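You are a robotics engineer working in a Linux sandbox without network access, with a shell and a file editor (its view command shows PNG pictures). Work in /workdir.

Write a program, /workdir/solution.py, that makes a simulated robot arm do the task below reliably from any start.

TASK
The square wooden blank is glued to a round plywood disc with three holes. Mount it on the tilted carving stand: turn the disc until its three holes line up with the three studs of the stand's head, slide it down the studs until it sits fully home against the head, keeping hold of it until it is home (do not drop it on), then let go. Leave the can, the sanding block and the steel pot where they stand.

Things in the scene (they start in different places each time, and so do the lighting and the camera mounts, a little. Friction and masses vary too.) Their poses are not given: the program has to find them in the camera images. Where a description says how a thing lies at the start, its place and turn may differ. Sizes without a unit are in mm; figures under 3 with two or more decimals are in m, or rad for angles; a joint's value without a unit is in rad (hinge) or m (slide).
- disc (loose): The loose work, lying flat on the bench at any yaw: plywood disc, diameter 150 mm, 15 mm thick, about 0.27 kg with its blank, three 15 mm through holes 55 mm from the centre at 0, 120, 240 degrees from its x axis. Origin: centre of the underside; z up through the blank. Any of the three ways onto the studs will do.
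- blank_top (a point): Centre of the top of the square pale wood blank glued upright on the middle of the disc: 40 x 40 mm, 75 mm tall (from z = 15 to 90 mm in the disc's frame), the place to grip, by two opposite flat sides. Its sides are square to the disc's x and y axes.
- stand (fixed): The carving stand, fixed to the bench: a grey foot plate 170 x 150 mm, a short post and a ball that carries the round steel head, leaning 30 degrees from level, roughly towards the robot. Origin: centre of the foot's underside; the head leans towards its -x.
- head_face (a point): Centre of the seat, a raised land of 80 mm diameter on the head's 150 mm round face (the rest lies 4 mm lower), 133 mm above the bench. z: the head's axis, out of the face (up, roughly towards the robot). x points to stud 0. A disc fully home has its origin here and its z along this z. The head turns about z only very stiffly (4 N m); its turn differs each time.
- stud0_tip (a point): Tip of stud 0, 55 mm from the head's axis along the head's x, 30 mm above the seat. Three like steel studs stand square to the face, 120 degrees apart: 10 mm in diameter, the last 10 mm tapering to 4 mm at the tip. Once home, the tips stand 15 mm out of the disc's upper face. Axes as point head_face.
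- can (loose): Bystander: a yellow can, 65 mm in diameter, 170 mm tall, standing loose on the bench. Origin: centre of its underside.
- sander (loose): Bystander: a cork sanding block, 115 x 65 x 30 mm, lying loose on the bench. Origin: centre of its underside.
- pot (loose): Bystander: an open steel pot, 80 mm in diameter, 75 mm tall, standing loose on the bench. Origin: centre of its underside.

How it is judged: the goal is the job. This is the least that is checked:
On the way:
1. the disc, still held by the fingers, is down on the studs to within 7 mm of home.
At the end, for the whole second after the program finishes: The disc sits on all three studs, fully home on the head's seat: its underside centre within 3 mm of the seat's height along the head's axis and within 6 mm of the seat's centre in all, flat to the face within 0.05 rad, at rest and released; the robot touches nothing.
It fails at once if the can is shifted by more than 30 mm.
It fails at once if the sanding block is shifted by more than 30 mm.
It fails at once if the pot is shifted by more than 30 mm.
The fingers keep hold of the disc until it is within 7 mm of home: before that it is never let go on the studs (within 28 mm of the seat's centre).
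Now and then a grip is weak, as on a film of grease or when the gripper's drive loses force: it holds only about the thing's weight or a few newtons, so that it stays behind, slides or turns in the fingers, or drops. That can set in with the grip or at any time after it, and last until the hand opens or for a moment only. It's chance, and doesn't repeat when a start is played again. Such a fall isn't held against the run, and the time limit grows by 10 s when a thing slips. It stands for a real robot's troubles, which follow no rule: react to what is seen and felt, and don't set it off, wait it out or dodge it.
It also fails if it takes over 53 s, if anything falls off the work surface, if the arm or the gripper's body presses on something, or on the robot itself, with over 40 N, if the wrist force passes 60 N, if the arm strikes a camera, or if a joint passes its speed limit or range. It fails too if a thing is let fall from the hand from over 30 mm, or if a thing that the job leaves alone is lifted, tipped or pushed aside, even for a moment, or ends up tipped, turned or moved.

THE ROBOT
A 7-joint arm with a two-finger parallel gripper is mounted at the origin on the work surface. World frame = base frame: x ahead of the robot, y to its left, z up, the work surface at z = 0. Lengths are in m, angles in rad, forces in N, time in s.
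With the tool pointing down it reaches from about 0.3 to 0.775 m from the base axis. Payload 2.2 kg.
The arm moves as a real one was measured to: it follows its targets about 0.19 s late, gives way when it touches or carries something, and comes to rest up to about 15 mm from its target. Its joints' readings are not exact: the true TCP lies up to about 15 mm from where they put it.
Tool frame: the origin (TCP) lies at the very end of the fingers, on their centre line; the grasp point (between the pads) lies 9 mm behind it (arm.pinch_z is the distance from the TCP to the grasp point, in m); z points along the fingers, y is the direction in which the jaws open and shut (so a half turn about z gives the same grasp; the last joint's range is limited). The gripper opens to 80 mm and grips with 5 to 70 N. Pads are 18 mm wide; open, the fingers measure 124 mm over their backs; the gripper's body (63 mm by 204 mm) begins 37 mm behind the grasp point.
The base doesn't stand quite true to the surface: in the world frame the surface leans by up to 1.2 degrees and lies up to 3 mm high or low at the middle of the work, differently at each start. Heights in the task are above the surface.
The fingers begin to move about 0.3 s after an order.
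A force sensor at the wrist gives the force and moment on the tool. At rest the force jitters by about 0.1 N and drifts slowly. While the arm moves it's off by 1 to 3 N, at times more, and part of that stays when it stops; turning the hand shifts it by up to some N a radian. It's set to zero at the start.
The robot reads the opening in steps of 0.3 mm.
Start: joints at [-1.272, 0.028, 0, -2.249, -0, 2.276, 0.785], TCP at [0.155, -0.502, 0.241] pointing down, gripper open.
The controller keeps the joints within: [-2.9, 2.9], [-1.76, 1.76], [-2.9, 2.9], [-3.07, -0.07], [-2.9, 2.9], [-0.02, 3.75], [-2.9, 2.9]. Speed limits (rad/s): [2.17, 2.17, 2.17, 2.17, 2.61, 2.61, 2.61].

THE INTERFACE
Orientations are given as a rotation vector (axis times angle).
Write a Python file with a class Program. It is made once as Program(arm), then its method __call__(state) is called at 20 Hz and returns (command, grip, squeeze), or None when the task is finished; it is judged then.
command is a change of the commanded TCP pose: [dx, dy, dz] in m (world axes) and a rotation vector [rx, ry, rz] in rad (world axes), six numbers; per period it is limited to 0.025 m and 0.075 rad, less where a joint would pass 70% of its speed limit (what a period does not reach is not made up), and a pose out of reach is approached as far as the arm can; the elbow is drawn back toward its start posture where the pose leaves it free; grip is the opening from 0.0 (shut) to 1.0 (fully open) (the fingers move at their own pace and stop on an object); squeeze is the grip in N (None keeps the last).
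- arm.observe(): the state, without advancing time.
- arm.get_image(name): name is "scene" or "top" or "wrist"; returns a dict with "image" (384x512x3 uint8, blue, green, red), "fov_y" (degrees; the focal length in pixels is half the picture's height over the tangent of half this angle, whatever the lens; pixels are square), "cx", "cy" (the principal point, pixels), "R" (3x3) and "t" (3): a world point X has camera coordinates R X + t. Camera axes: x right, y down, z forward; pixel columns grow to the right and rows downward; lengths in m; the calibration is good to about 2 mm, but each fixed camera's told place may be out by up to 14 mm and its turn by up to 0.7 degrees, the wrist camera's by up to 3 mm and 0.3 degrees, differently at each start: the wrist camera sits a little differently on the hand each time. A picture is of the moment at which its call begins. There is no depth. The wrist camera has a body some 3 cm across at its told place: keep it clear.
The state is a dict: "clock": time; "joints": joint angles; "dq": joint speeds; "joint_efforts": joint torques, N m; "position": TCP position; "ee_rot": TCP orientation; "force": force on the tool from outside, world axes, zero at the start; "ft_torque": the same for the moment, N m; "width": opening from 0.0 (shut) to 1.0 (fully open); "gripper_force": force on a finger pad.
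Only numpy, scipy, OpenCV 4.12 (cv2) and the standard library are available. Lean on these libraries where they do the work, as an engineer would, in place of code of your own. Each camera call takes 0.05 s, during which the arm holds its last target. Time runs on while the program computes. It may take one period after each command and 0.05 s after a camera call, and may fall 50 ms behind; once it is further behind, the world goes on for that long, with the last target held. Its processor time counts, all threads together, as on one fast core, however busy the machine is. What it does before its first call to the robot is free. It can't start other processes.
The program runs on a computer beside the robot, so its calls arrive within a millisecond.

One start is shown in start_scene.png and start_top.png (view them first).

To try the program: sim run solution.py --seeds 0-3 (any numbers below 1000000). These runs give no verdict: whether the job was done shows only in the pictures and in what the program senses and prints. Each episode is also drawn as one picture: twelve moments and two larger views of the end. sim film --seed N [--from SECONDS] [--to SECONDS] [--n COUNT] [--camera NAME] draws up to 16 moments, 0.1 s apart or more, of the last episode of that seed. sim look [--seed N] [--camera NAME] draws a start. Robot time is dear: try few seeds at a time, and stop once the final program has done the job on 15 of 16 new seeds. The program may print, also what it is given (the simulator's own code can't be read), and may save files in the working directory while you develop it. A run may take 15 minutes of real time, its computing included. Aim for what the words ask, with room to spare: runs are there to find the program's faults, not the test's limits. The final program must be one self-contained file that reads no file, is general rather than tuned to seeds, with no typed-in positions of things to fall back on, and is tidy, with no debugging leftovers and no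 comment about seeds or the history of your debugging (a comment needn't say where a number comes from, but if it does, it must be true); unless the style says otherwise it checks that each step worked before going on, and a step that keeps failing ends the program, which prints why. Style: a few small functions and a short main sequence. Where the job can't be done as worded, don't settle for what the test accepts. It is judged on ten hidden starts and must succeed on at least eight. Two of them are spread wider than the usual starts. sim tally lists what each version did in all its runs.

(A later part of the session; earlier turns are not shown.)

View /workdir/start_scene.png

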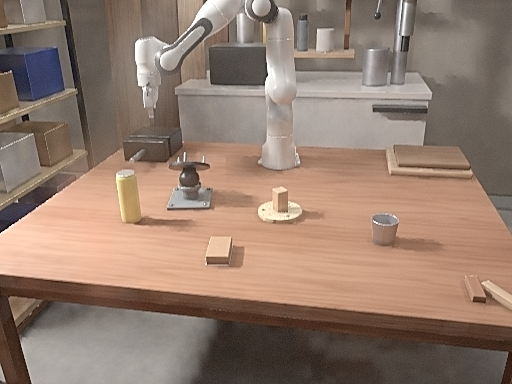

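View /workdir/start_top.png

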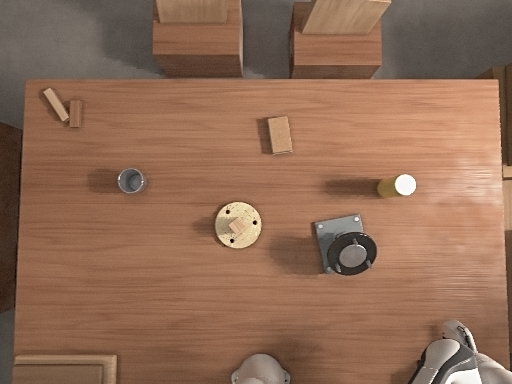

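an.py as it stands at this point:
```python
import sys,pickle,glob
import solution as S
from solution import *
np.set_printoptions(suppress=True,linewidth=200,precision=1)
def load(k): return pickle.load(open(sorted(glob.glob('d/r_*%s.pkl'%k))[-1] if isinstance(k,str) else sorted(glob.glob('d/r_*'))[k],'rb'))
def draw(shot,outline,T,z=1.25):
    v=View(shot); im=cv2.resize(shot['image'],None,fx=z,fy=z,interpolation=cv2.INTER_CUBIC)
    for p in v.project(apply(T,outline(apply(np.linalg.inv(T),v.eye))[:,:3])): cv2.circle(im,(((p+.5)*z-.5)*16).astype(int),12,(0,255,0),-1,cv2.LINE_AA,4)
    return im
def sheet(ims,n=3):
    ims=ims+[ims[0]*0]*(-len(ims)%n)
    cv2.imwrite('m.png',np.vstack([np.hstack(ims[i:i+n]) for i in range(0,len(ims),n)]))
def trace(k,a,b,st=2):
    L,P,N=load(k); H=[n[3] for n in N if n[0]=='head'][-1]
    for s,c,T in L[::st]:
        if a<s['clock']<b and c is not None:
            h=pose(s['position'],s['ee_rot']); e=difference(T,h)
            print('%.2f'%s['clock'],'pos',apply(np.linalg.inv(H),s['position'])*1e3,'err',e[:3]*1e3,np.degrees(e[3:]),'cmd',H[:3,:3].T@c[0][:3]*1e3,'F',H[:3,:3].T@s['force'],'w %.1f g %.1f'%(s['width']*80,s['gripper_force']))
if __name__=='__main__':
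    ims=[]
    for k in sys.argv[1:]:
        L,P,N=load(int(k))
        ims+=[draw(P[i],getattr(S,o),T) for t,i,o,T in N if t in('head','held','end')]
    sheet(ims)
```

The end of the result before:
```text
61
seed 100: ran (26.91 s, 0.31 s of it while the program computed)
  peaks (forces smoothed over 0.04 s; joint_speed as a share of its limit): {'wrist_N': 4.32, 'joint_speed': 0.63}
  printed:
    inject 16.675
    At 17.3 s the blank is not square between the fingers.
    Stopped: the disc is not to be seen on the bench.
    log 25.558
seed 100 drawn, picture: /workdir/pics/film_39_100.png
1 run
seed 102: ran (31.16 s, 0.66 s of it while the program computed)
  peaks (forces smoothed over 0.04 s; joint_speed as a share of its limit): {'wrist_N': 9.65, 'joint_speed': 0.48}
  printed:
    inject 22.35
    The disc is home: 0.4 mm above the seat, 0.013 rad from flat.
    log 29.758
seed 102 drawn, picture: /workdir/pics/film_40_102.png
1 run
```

```bash
cd /workdir; sim film --seed 100 --from 16.8 --to 18.4 --n 12; python3 -c "
from an import *
L,P,N=load('25.558'); sheet([p['image'] for p in P[-4:]],2)
trace('29.758',22.2,28,4)"
```

View /workdir/pics/film_39_100.png

View /workdir/m.png

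```text
picture: /workdir/pics/part_1_100.png
22.35 pos [ 0.8  0.  81.1] err [ 0.4 -0.2 -1. ] [ 0.1  0.1 -0.1] cmd [ 0.   0.  -1.8] F [-1.2 -0.7 -2.5] w 39.5 g 60.0
22.55 pos [ 0.9 -0.3 75.9] err [ 0.5  0.1 -0.7] [ 0.   0.2 -0.1] cmd [ 0.   0.1 -1.6] F [-1.3 -0.6 -2.6] w 39.5 g 60.0
22.75 pos [ 0.4  1.5 70.3] err [-0.2 -1.7 -1. ] [-0.4  0.2 -0.3] cmd [ 0.2 -0.7 -1.5] F [-0.5  0.2  0.4] w 45.3 g 0.0
22.95 pos [ 0.7  3.2 66.2] err [-1.  -2.9 -2.2] [-0.9  0.4 -0.5] cmd [-0.1 -0.4 -0.9] F [-1.8 -0.2  1.2] w 48.0 g 0.8
23.15 pos [ 0.5  1.3 63.8] err [ 0.4 -1.5 -1.9] [-1.   0.1 -0.5] cmd [ 0.3 -0.  -0.5] F [-1.8 -0.9  1.5] w 42.0 g 0.9
23.35 pos [ 0.1  0.9 63.7] err [ 1.9 -1.6 -3.3] [-1.1  0.4 -0.6] cmd [ 0.1 -0.1 -0.2] F [-1.4 -0.9  4.6] w 39.5 g 60.0
23.55 pos [ 0.2  0.9 63.7] err [ 2.3 -1.4 -4. ] [-1.2  0.3 -0.6] cmd [ 0.2 -0.1 -0.1] F [-1.5 -0.9  5.5] w 39.5 g 60.0
23.75 pos [ 0.2  0.9 63.7] err [ 2.6 -1.4 -4.1] [-1.2  0.4 -0.6] cmd [ 0.3 -0.2 -0.1] F [-2.  -0.9  5.8] w 39.5 g 60.0
23.95 pos [ 0.3  0.8 63.7] err [ 2.9 -1.7 -4. ] [-1.3  0.4 -0.6] cmd [ 0.2 -0.4 -0.1] F [-2.4 -0.6  6.1] w 39.5 g 60.0
24.15 pos [ 0.4  0.7 63.8] err [ 2.7 -2.2 -4.1] [-1.4  0.4 -0.7] cmd [-0.2 -0.4 -0.1] F [-2.8  0.1  6.1] w 39.5 g 60.0
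24.35 pos [ 0.6  0.4 63.8] err [ 2.  -2.1 -4.6] [-1.4  0.5 -0.7] cmd [-0.5 -0.2 -0.2] F [-2.3  0.5  5.9] w 39.5 g 60.0
24.55 pos [ 0.6  0.2 63.9] err [ 1.2 -1.5 -5.1] [-1.4  0.6 -0.7] cmd [-0.5  0.3 -0.1] F [-1.7  0.8  6.2] w 39.5 g 60.0
24.75 pos [ 0.4  0.3 63.9] err [ 0.9 -0.3 -5.3] [-1.3  0.7 -0.6] cmd [-0.1  0.6 -0.1] F [-0.7  0.1  6.6] w 39.5 g 60.0
24.95 pos [ 0.4  0.5 63.9] err [ 1.6  0.9 -4.9] [-1.2  0.7 -0.6] cmd [0.4 0.5 0. ] F [-0.7 -1.2  7.7] w 39.5 g 60.0
25.15 pos [ 0.5  0.6 63.8] err [ 3.2  1.3 -4. ] [-1.2  0.6 -0.5] cmd [0.8 0.  0.1] F [-1.3 -2.   8.1] w 39.5 g 60.0
25.35 pos [ 0.6  0.6 63.8] err [ 4.5  0.2 -3.1] [-1.3  0.6 -0.5] cmd [ 0.7 -0.5  0.1] F [-2.4 -1.7  8.1] w 39.5 g 60.0
25.55 pos [ 1.1  0.5 63.8] err [ 4.6 -1.8 -3. ] [-1.4  0.6 -0.4] cmd [ 0. -1. -0.] F [-3.2 -0.7  7.4] w 39.5 g 60.0
25.75 pos [ 1.4  0.4 63.8] err [ 2.9 -3.6 -3.8] [-1.4  0.6 -0.3] cmd [-0.8 -0.9 -0. ] F [-3.8  0.4  7.1] w 39.5 g 60.0
25.95 pos [ 1.4  0.2 63.8] err [ 0.6 -3.8 -5.2] [-1.3  0.6 -0.6] cmd [-1.3 -0.1  0.2] F [-3.1  1.2  8.7] w 39.5 g 60.0
26.15 pos [ 1.2 -0.1 64. ] err [-1.1 -1.8 -6.5] [-1.3  0.8 -0.7] cmd [-1.   0.8  0. ] F [-0.4  1.8  8.2] w 39.5 g 60.0
26.35 pos [ 1.  -0.1 64. ] err [-1.   1.5 -6.7] [-1.3  0.8 -0.6] cmd [-0.1  1.4 -0.3] F [0.5 0.4 5.4] w 39.5 g 60.0
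26.55 pos [-0.4  0.  64. ] err [ 1.9  3.3 -4.9] [-1.1  0.8 -0.6] cmd [ 1.3  1.1 -0.1] F [ 1.1 -1.   6.4] w 39.5 g 60.0
26.75 pos [-0.6  0.5 63.9] err [ 5.  3. -3.] [-1.   0.8 -0.6] cmd [1.6 0.  0.2] F [-1.1 -2.8  8.7] w 39.5 g 60.0
26.95 pos [ 0.1  1.  63.9] err [ 5.9  0.6 -1.7] [-1.1  0.7 -0.3] cmd [ 0.4  0.1 -0. ] F [-3.  -2.   7.7] w 39.5 g 60.0
27.15 pos [ 0.4  1.2 64. ] err [ 2.2  0.1 -1. ] [-0.5  0.4 -0.2] cmd [ 0.  -0.1  0.4] F [-2.  -0.9  6.9] w 39.5 g 60.0
27.61 pos [ 0.6  1.1 64.1] err [-0.1  0.1 -0.1] [-0.1  0.   0. ] cmd [0. 0. 0.] F [-2.7 -0.9  4.4] w 39.5 g 60.0
27.81 pos [ 0.7  1.1 64.1] err [-0.1  0.2 -0.1] [-0.1  0.   0. ] cmd [0. 0. 0.] F [-2.5 -0.9  3.8] w 39.5 g 60.0
```

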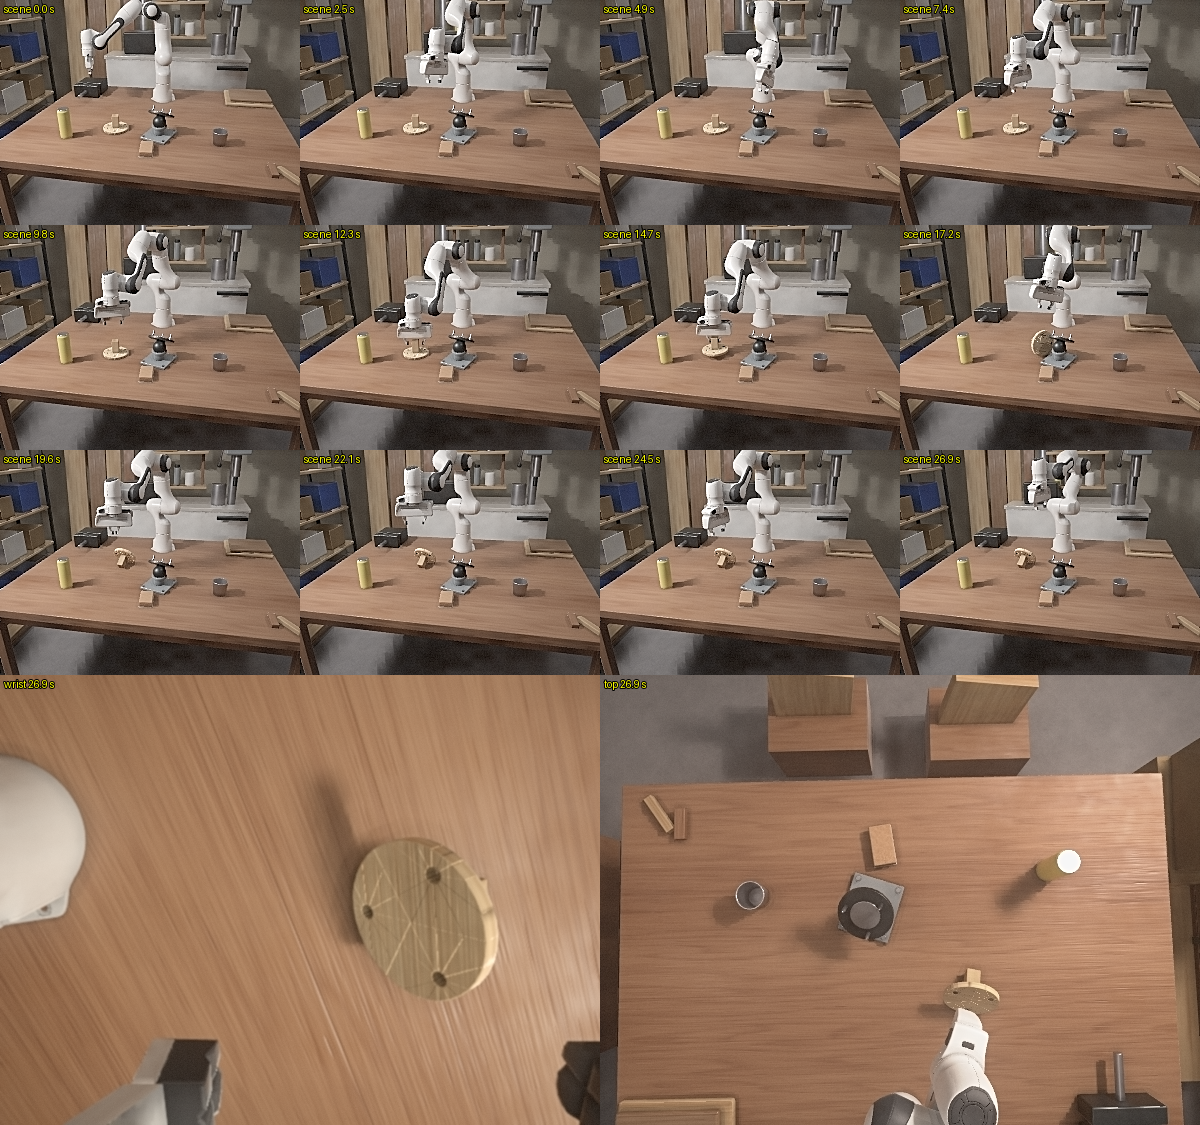

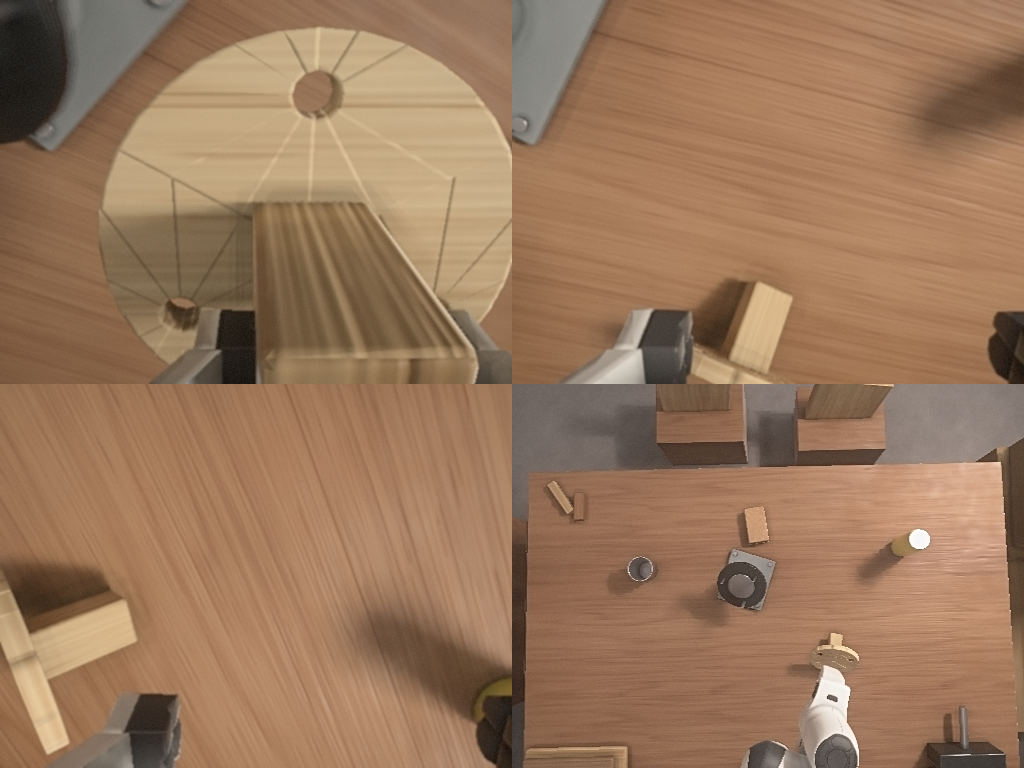

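```bash
cd /workdir; grep -n "NOTE\|seed\|open(" solution.py; sim run solution.py --seeds 3000-3015 | grep -v "drawn\|printed"; sim tally solution.py
```

```text
seed 3000: ran (29.53 s, 0.23 s of it while the program computed)
  peaks (forces smoothed over 0.04 s; joint_speed as a share of its limit): {'wrist_N': 20.89, 'joint_speed': 0.51}
    The disc is home: -0.4 mm above the seat, 0.015 rad from flat.
seed 3001: ran (29.17 s, 0.72 s of it while the program computed)
  peaks (forces smoothed over 0.04 s; joint_speed as a share of its limit): {'wrist_N': 5.57, 'joint_speed': 0.57}
    The disc is home: 0.4 mm above the seat, 0.016 rad from flat.
seed 3002: ran (27.09 s, 0.49 s of it while the program computed)
  peaks (forces smoothed over 0.04 s; joint_speed as a share of its limit): {'wrist_N': 4.77, 'joint_speed': 0.52}
    The disc is home: 0.5 mm above the seat, 0.016 rad from flat.
seed 3003: ran (27.65 s, 0.25 s of it while the program computed)
  peaks (forces smoothed over 0.04 s; joint_speed as a share of its limit): {'wrist_N': 5.29, 'joint_speed': 0.51}
    The disc is home: 0.4 mm above the seat, 0.013 rad from flat.
seed 3004: ran (31.29 s, 0.44 s of it while the program computed)
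  peaks (forces smoothed over 0.04 s; joint_speed as a share of its limit): {'wrist_N': 7.6, 'joint_speed': 0.45}
    The disc is home: 0.3 mm above the seat, 0.018 rad from flat.
seed 3005: ran (26.62 s, 0.22 s of it while the program computed)
  peaks (forces smoothed over 0.04 s; joint_speed as a share of its limit): {'wrist_N': 11.78, 'joint_speed': 0.47}
    The disc is home: 0.0 mm above the seat, 0.022 rad from flat.
seed 3006: ran (27.73 s, 0.23 s of it while the program computed)
  peaks (forces smoothed over 0.04 s; joint_speed as a share of its limit): {'wrist_N': 9.22, 'joint_speed': 0.53}
    The disc is home: 0.4 mm above the seat, 0.007 rad from flat.
seed 3007: ran (29.81 s, 0.41 s of it while the program computed)
  peaks (forces smoothed over 0.04 s; joint_speed as a share of its limit): {'wrist_N': 29.75, 'joint_speed': 0.68}
    The disc is home: 0.1 mm above the seat, 0.015 rad from flat.
seed 3008: ran (31.1 s, 0.15 s of it while the program computed)
  peaks (forces smoothed over 0.04 s; joint_speed as a share of its limit): {'wrist_N': 5.72, 'joint_speed': 0.48}
    The disc is home: -0.0 mm above the seat, 0.014 rad from flat.
seed 3009: ran (27.9 s, 0.45 s of it while the program computed)
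  peaks (forces smoothed over 0.04 s; joint_speed as a share of its limit): {'wrist_N': 6.83, 'joint_speed': 0.58}
    The disc is home: -0.2 mm above the seat, 0.012 rad from flat.
seed 3010: ran (26.35 s, 0.45 s of it while the program computed)
  peaks (forces smoothed over 0.04 s; joint_speed as a share of its limit): {'wrist_N': 6.2, 'joint_speed': 0.4}
    The disc is home: 0.7 mm above the seat, 0.013 rad from flat.
seed 3011: ran (28.12 s, 0.22 s of it while the program computed)
  peaks (forces smoothed over 0.04 s; joint_speed as a share of its limit): {'wrist_N': 14.87, 'joint_speed': 0.52}
    The disc is home: 0.6 mm above the seat, 0.005 rad from flat.
seed 3012: ran (26.46 s, 0.21 s of it while the program computed)
  peaks (forces smoothed over 0.04 s; joint_speed as a share of its limit): {'wrist_N': 14.81, 'joint_speed': 0.38}
    The disc is home: 0.1 mm above the seat, 0.007 rad from flat.
seed 3013: ran (28.23 s, 0.43 s of it while the program computed)
  peaks (forces smoothed over 0.04 s; joint_speed as a share of its limit): {'wrist_N': 5.34, 'joint_speed': 0.38}
    The disc is home: 0.5 mm above the seat, 0.012 rad from flat.
seed 3014: ran (28.19 s, 0.59 s of it while the program computed)
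  peaks (forces smoothed over 0.04 s; joint_speed as a share of its limit): {'wrist_N': 4.96, 'joint_speed': 0.51}
    The disc is home: 0.2 mm above the seat, 0.010 rad from flat.
seed 3015: ran (25.94 s, 0.44 s of it while the program computed)
  peaks (forces smoothed over 0.04 s; joint_speed as a share of its limit): {'wrist_N': 5.51, 'joint_speed': 0.51}
    The disc is home: 0.4 mm above the seat, 0.013 rad from flat.
16 run
versions 1-4: 9 runs
version 5, dev.py: 1 runs, on seeds 2; peak wrist force 8 N, highest fall 0 mm, largest shift of a thing to be left alone 0 mm
version 6, dev.py: 4 runs, on seeds 29-32; peak wrist force 43 N, highest fall 0 mm, largest shift of a thing to be left alone 0 mm
version 7, dev.py: 8 runs, on seeds 100-107; peak wrist force 7 N, highest fall 0 mm, largest shift of a thing to be left alone 0 mm
version 8, dev.py: 1 runs, on seeds 105; peak wrist force 7 N, highest fall 0 mm, largest shift of a thing to be left alone 0 mm
version 9, dev.py: 1 runs, on seeds 101; peak wrist force 6 N, highest fall 0 mm, largest shift of a thing to be left alone 0 mm
version 10, dev.py: 1 runs, on seeds 102; peak wrist force 16 N, highest fall 0 mm, largest shift of a thing to be left alone 0 mm
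version 11, dev.py: 1 runs, on seeds 104; peak wrist force 6 N, highest fall 0 mm, largest shift of a thing to be left alone 0 mm
version 12, dev.py: 4 runs, on seeds 5,12,25,35; peak wrist force 9 N, highest fall 3 mm, largest shift of a thing to be left alone 0 mm
version 13, solution.py: 8 runs, on seeds 2000-2007; peak wrist force 7 N, highest fall 0 mm, largest shift of a thing to be left alone 0 mm
version 14, dev.py: 1 runs, on seeds 100; peak wrist force 4 N, highest fall 48 mm, largest shift of a thing to be left alone 0 mm
version 15, dev.py: 1 runs, on seeds 102; peak wrist force 10 N, highest fall 0 mm, largest shift of a thing to be left alone 0 mm
version 16, solution.py as it stands: 16 runs, on seeds 3000-3015; peak wrist force 30 N, highest fall 0 mm, largest shift of a thing to be left alone 0 mm
```

```bash
cd /workdir; python3 -c "
import cv2,glob,numpy as np
ims=[cv2.resize(cv2.imread(glob.glob(f'pics/film_*_{s}.png')[0])[675:],(640,240)) for s in range(3000,3016)]; ims+=[ims[0]*0]*2
cv2.imwrite('m.png',np.vstack([np.hstack(ims[i:i+3]) for i in range(0,18,3)]))"; cp pics/film_*_3007.png m2.png
```

View /workdir/m.png

View /workdir/m2.png

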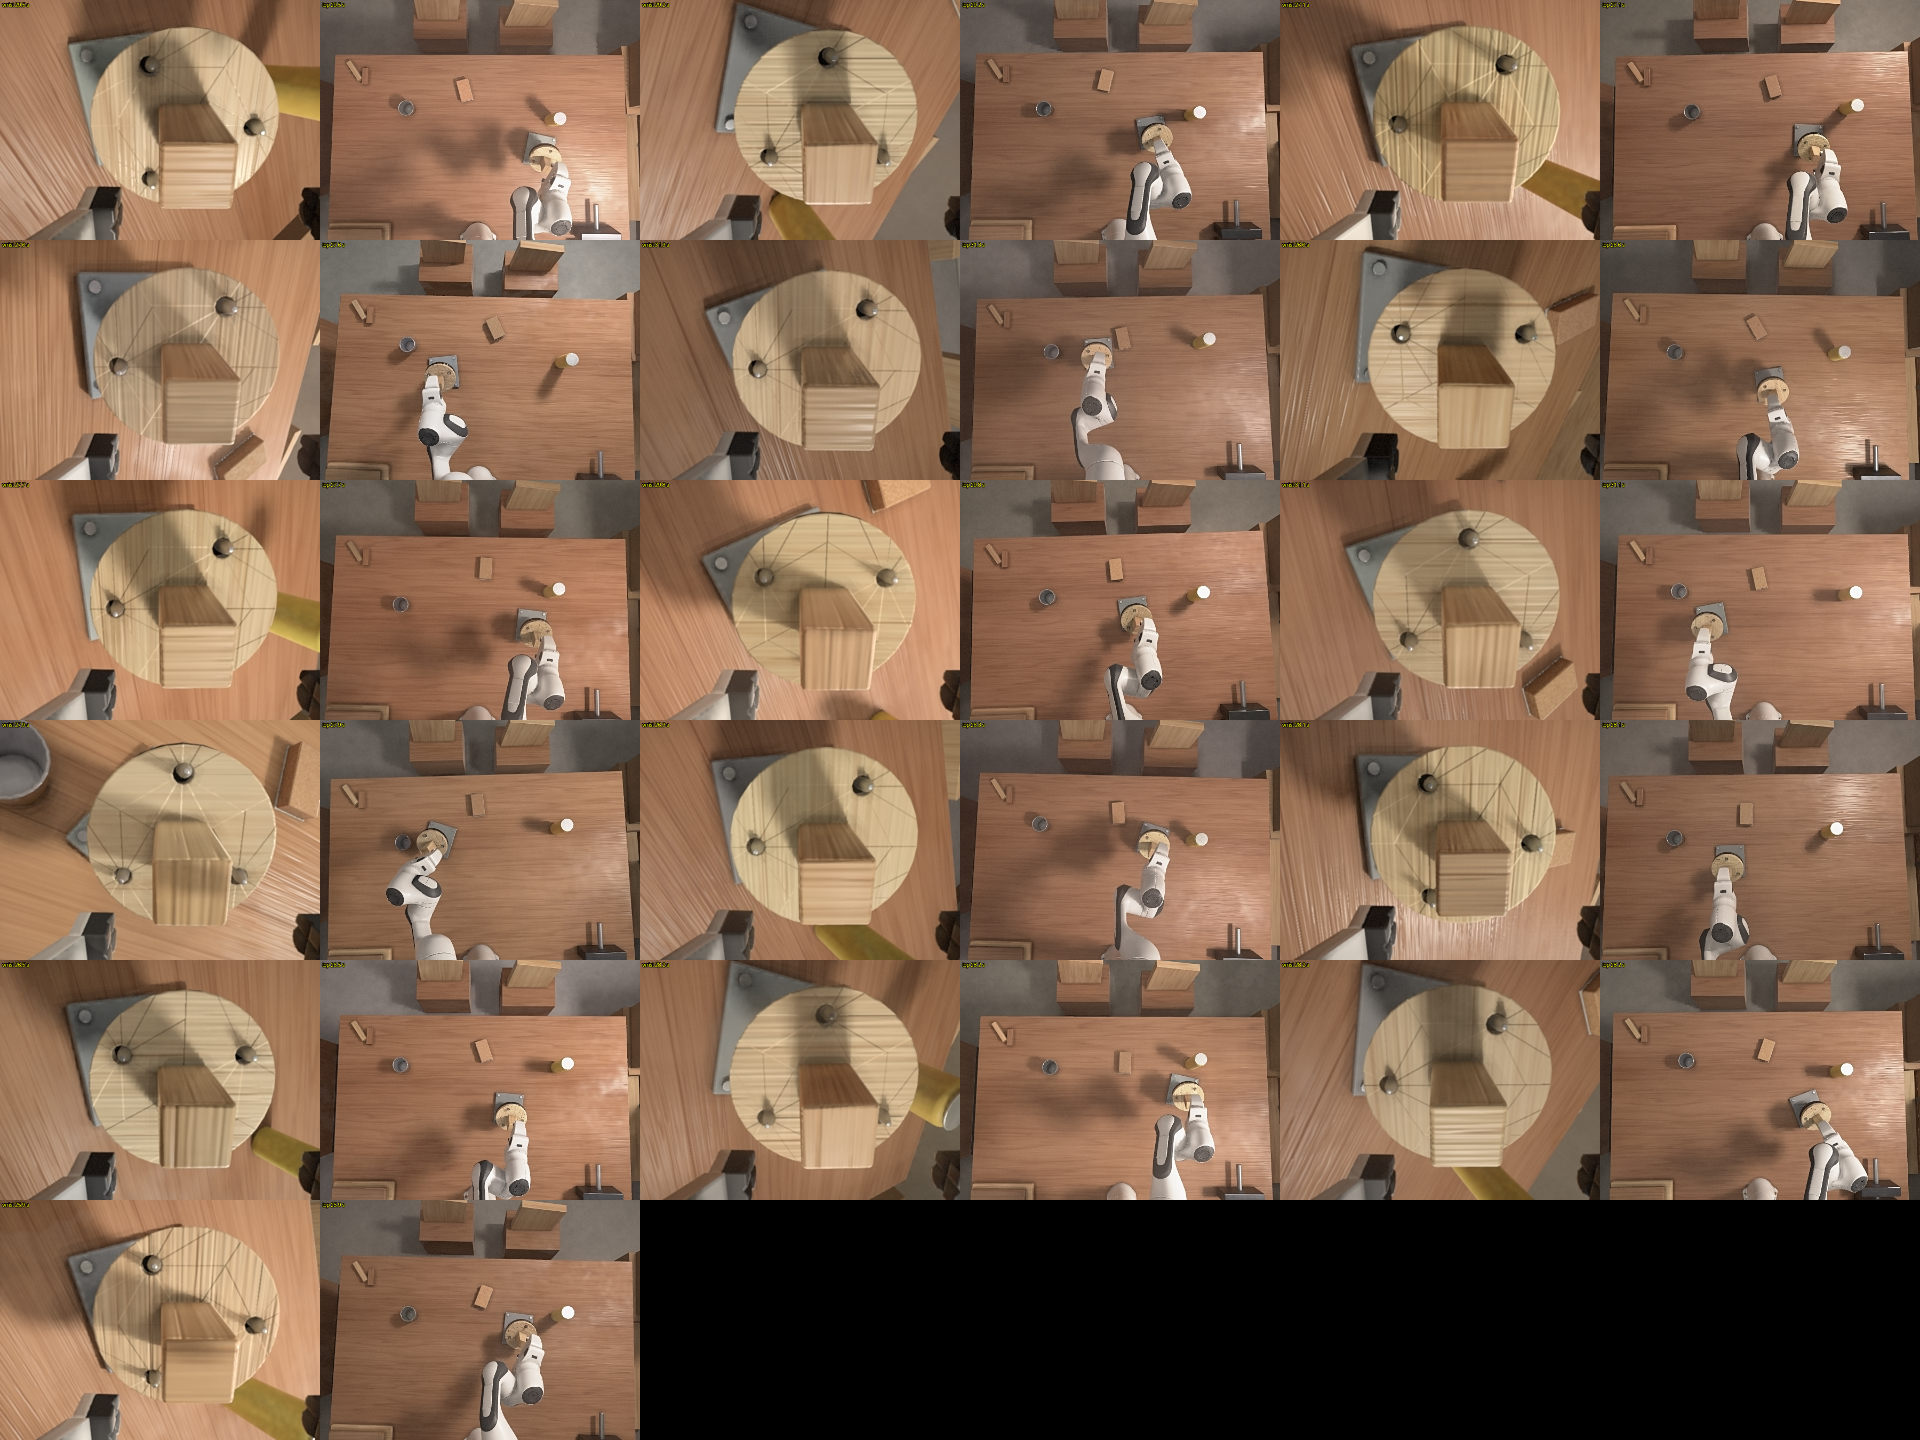

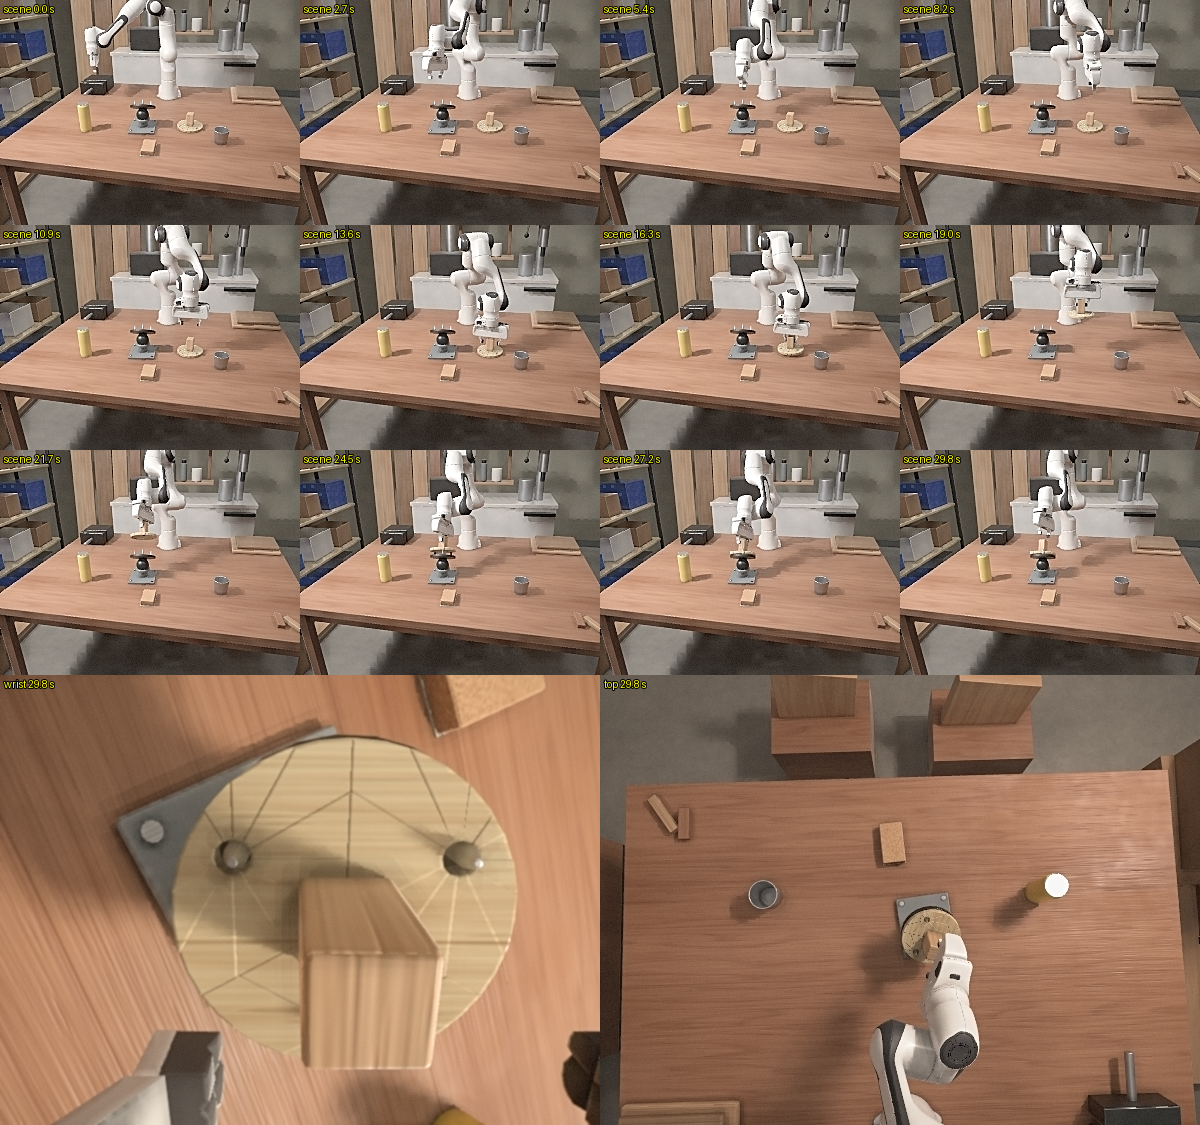

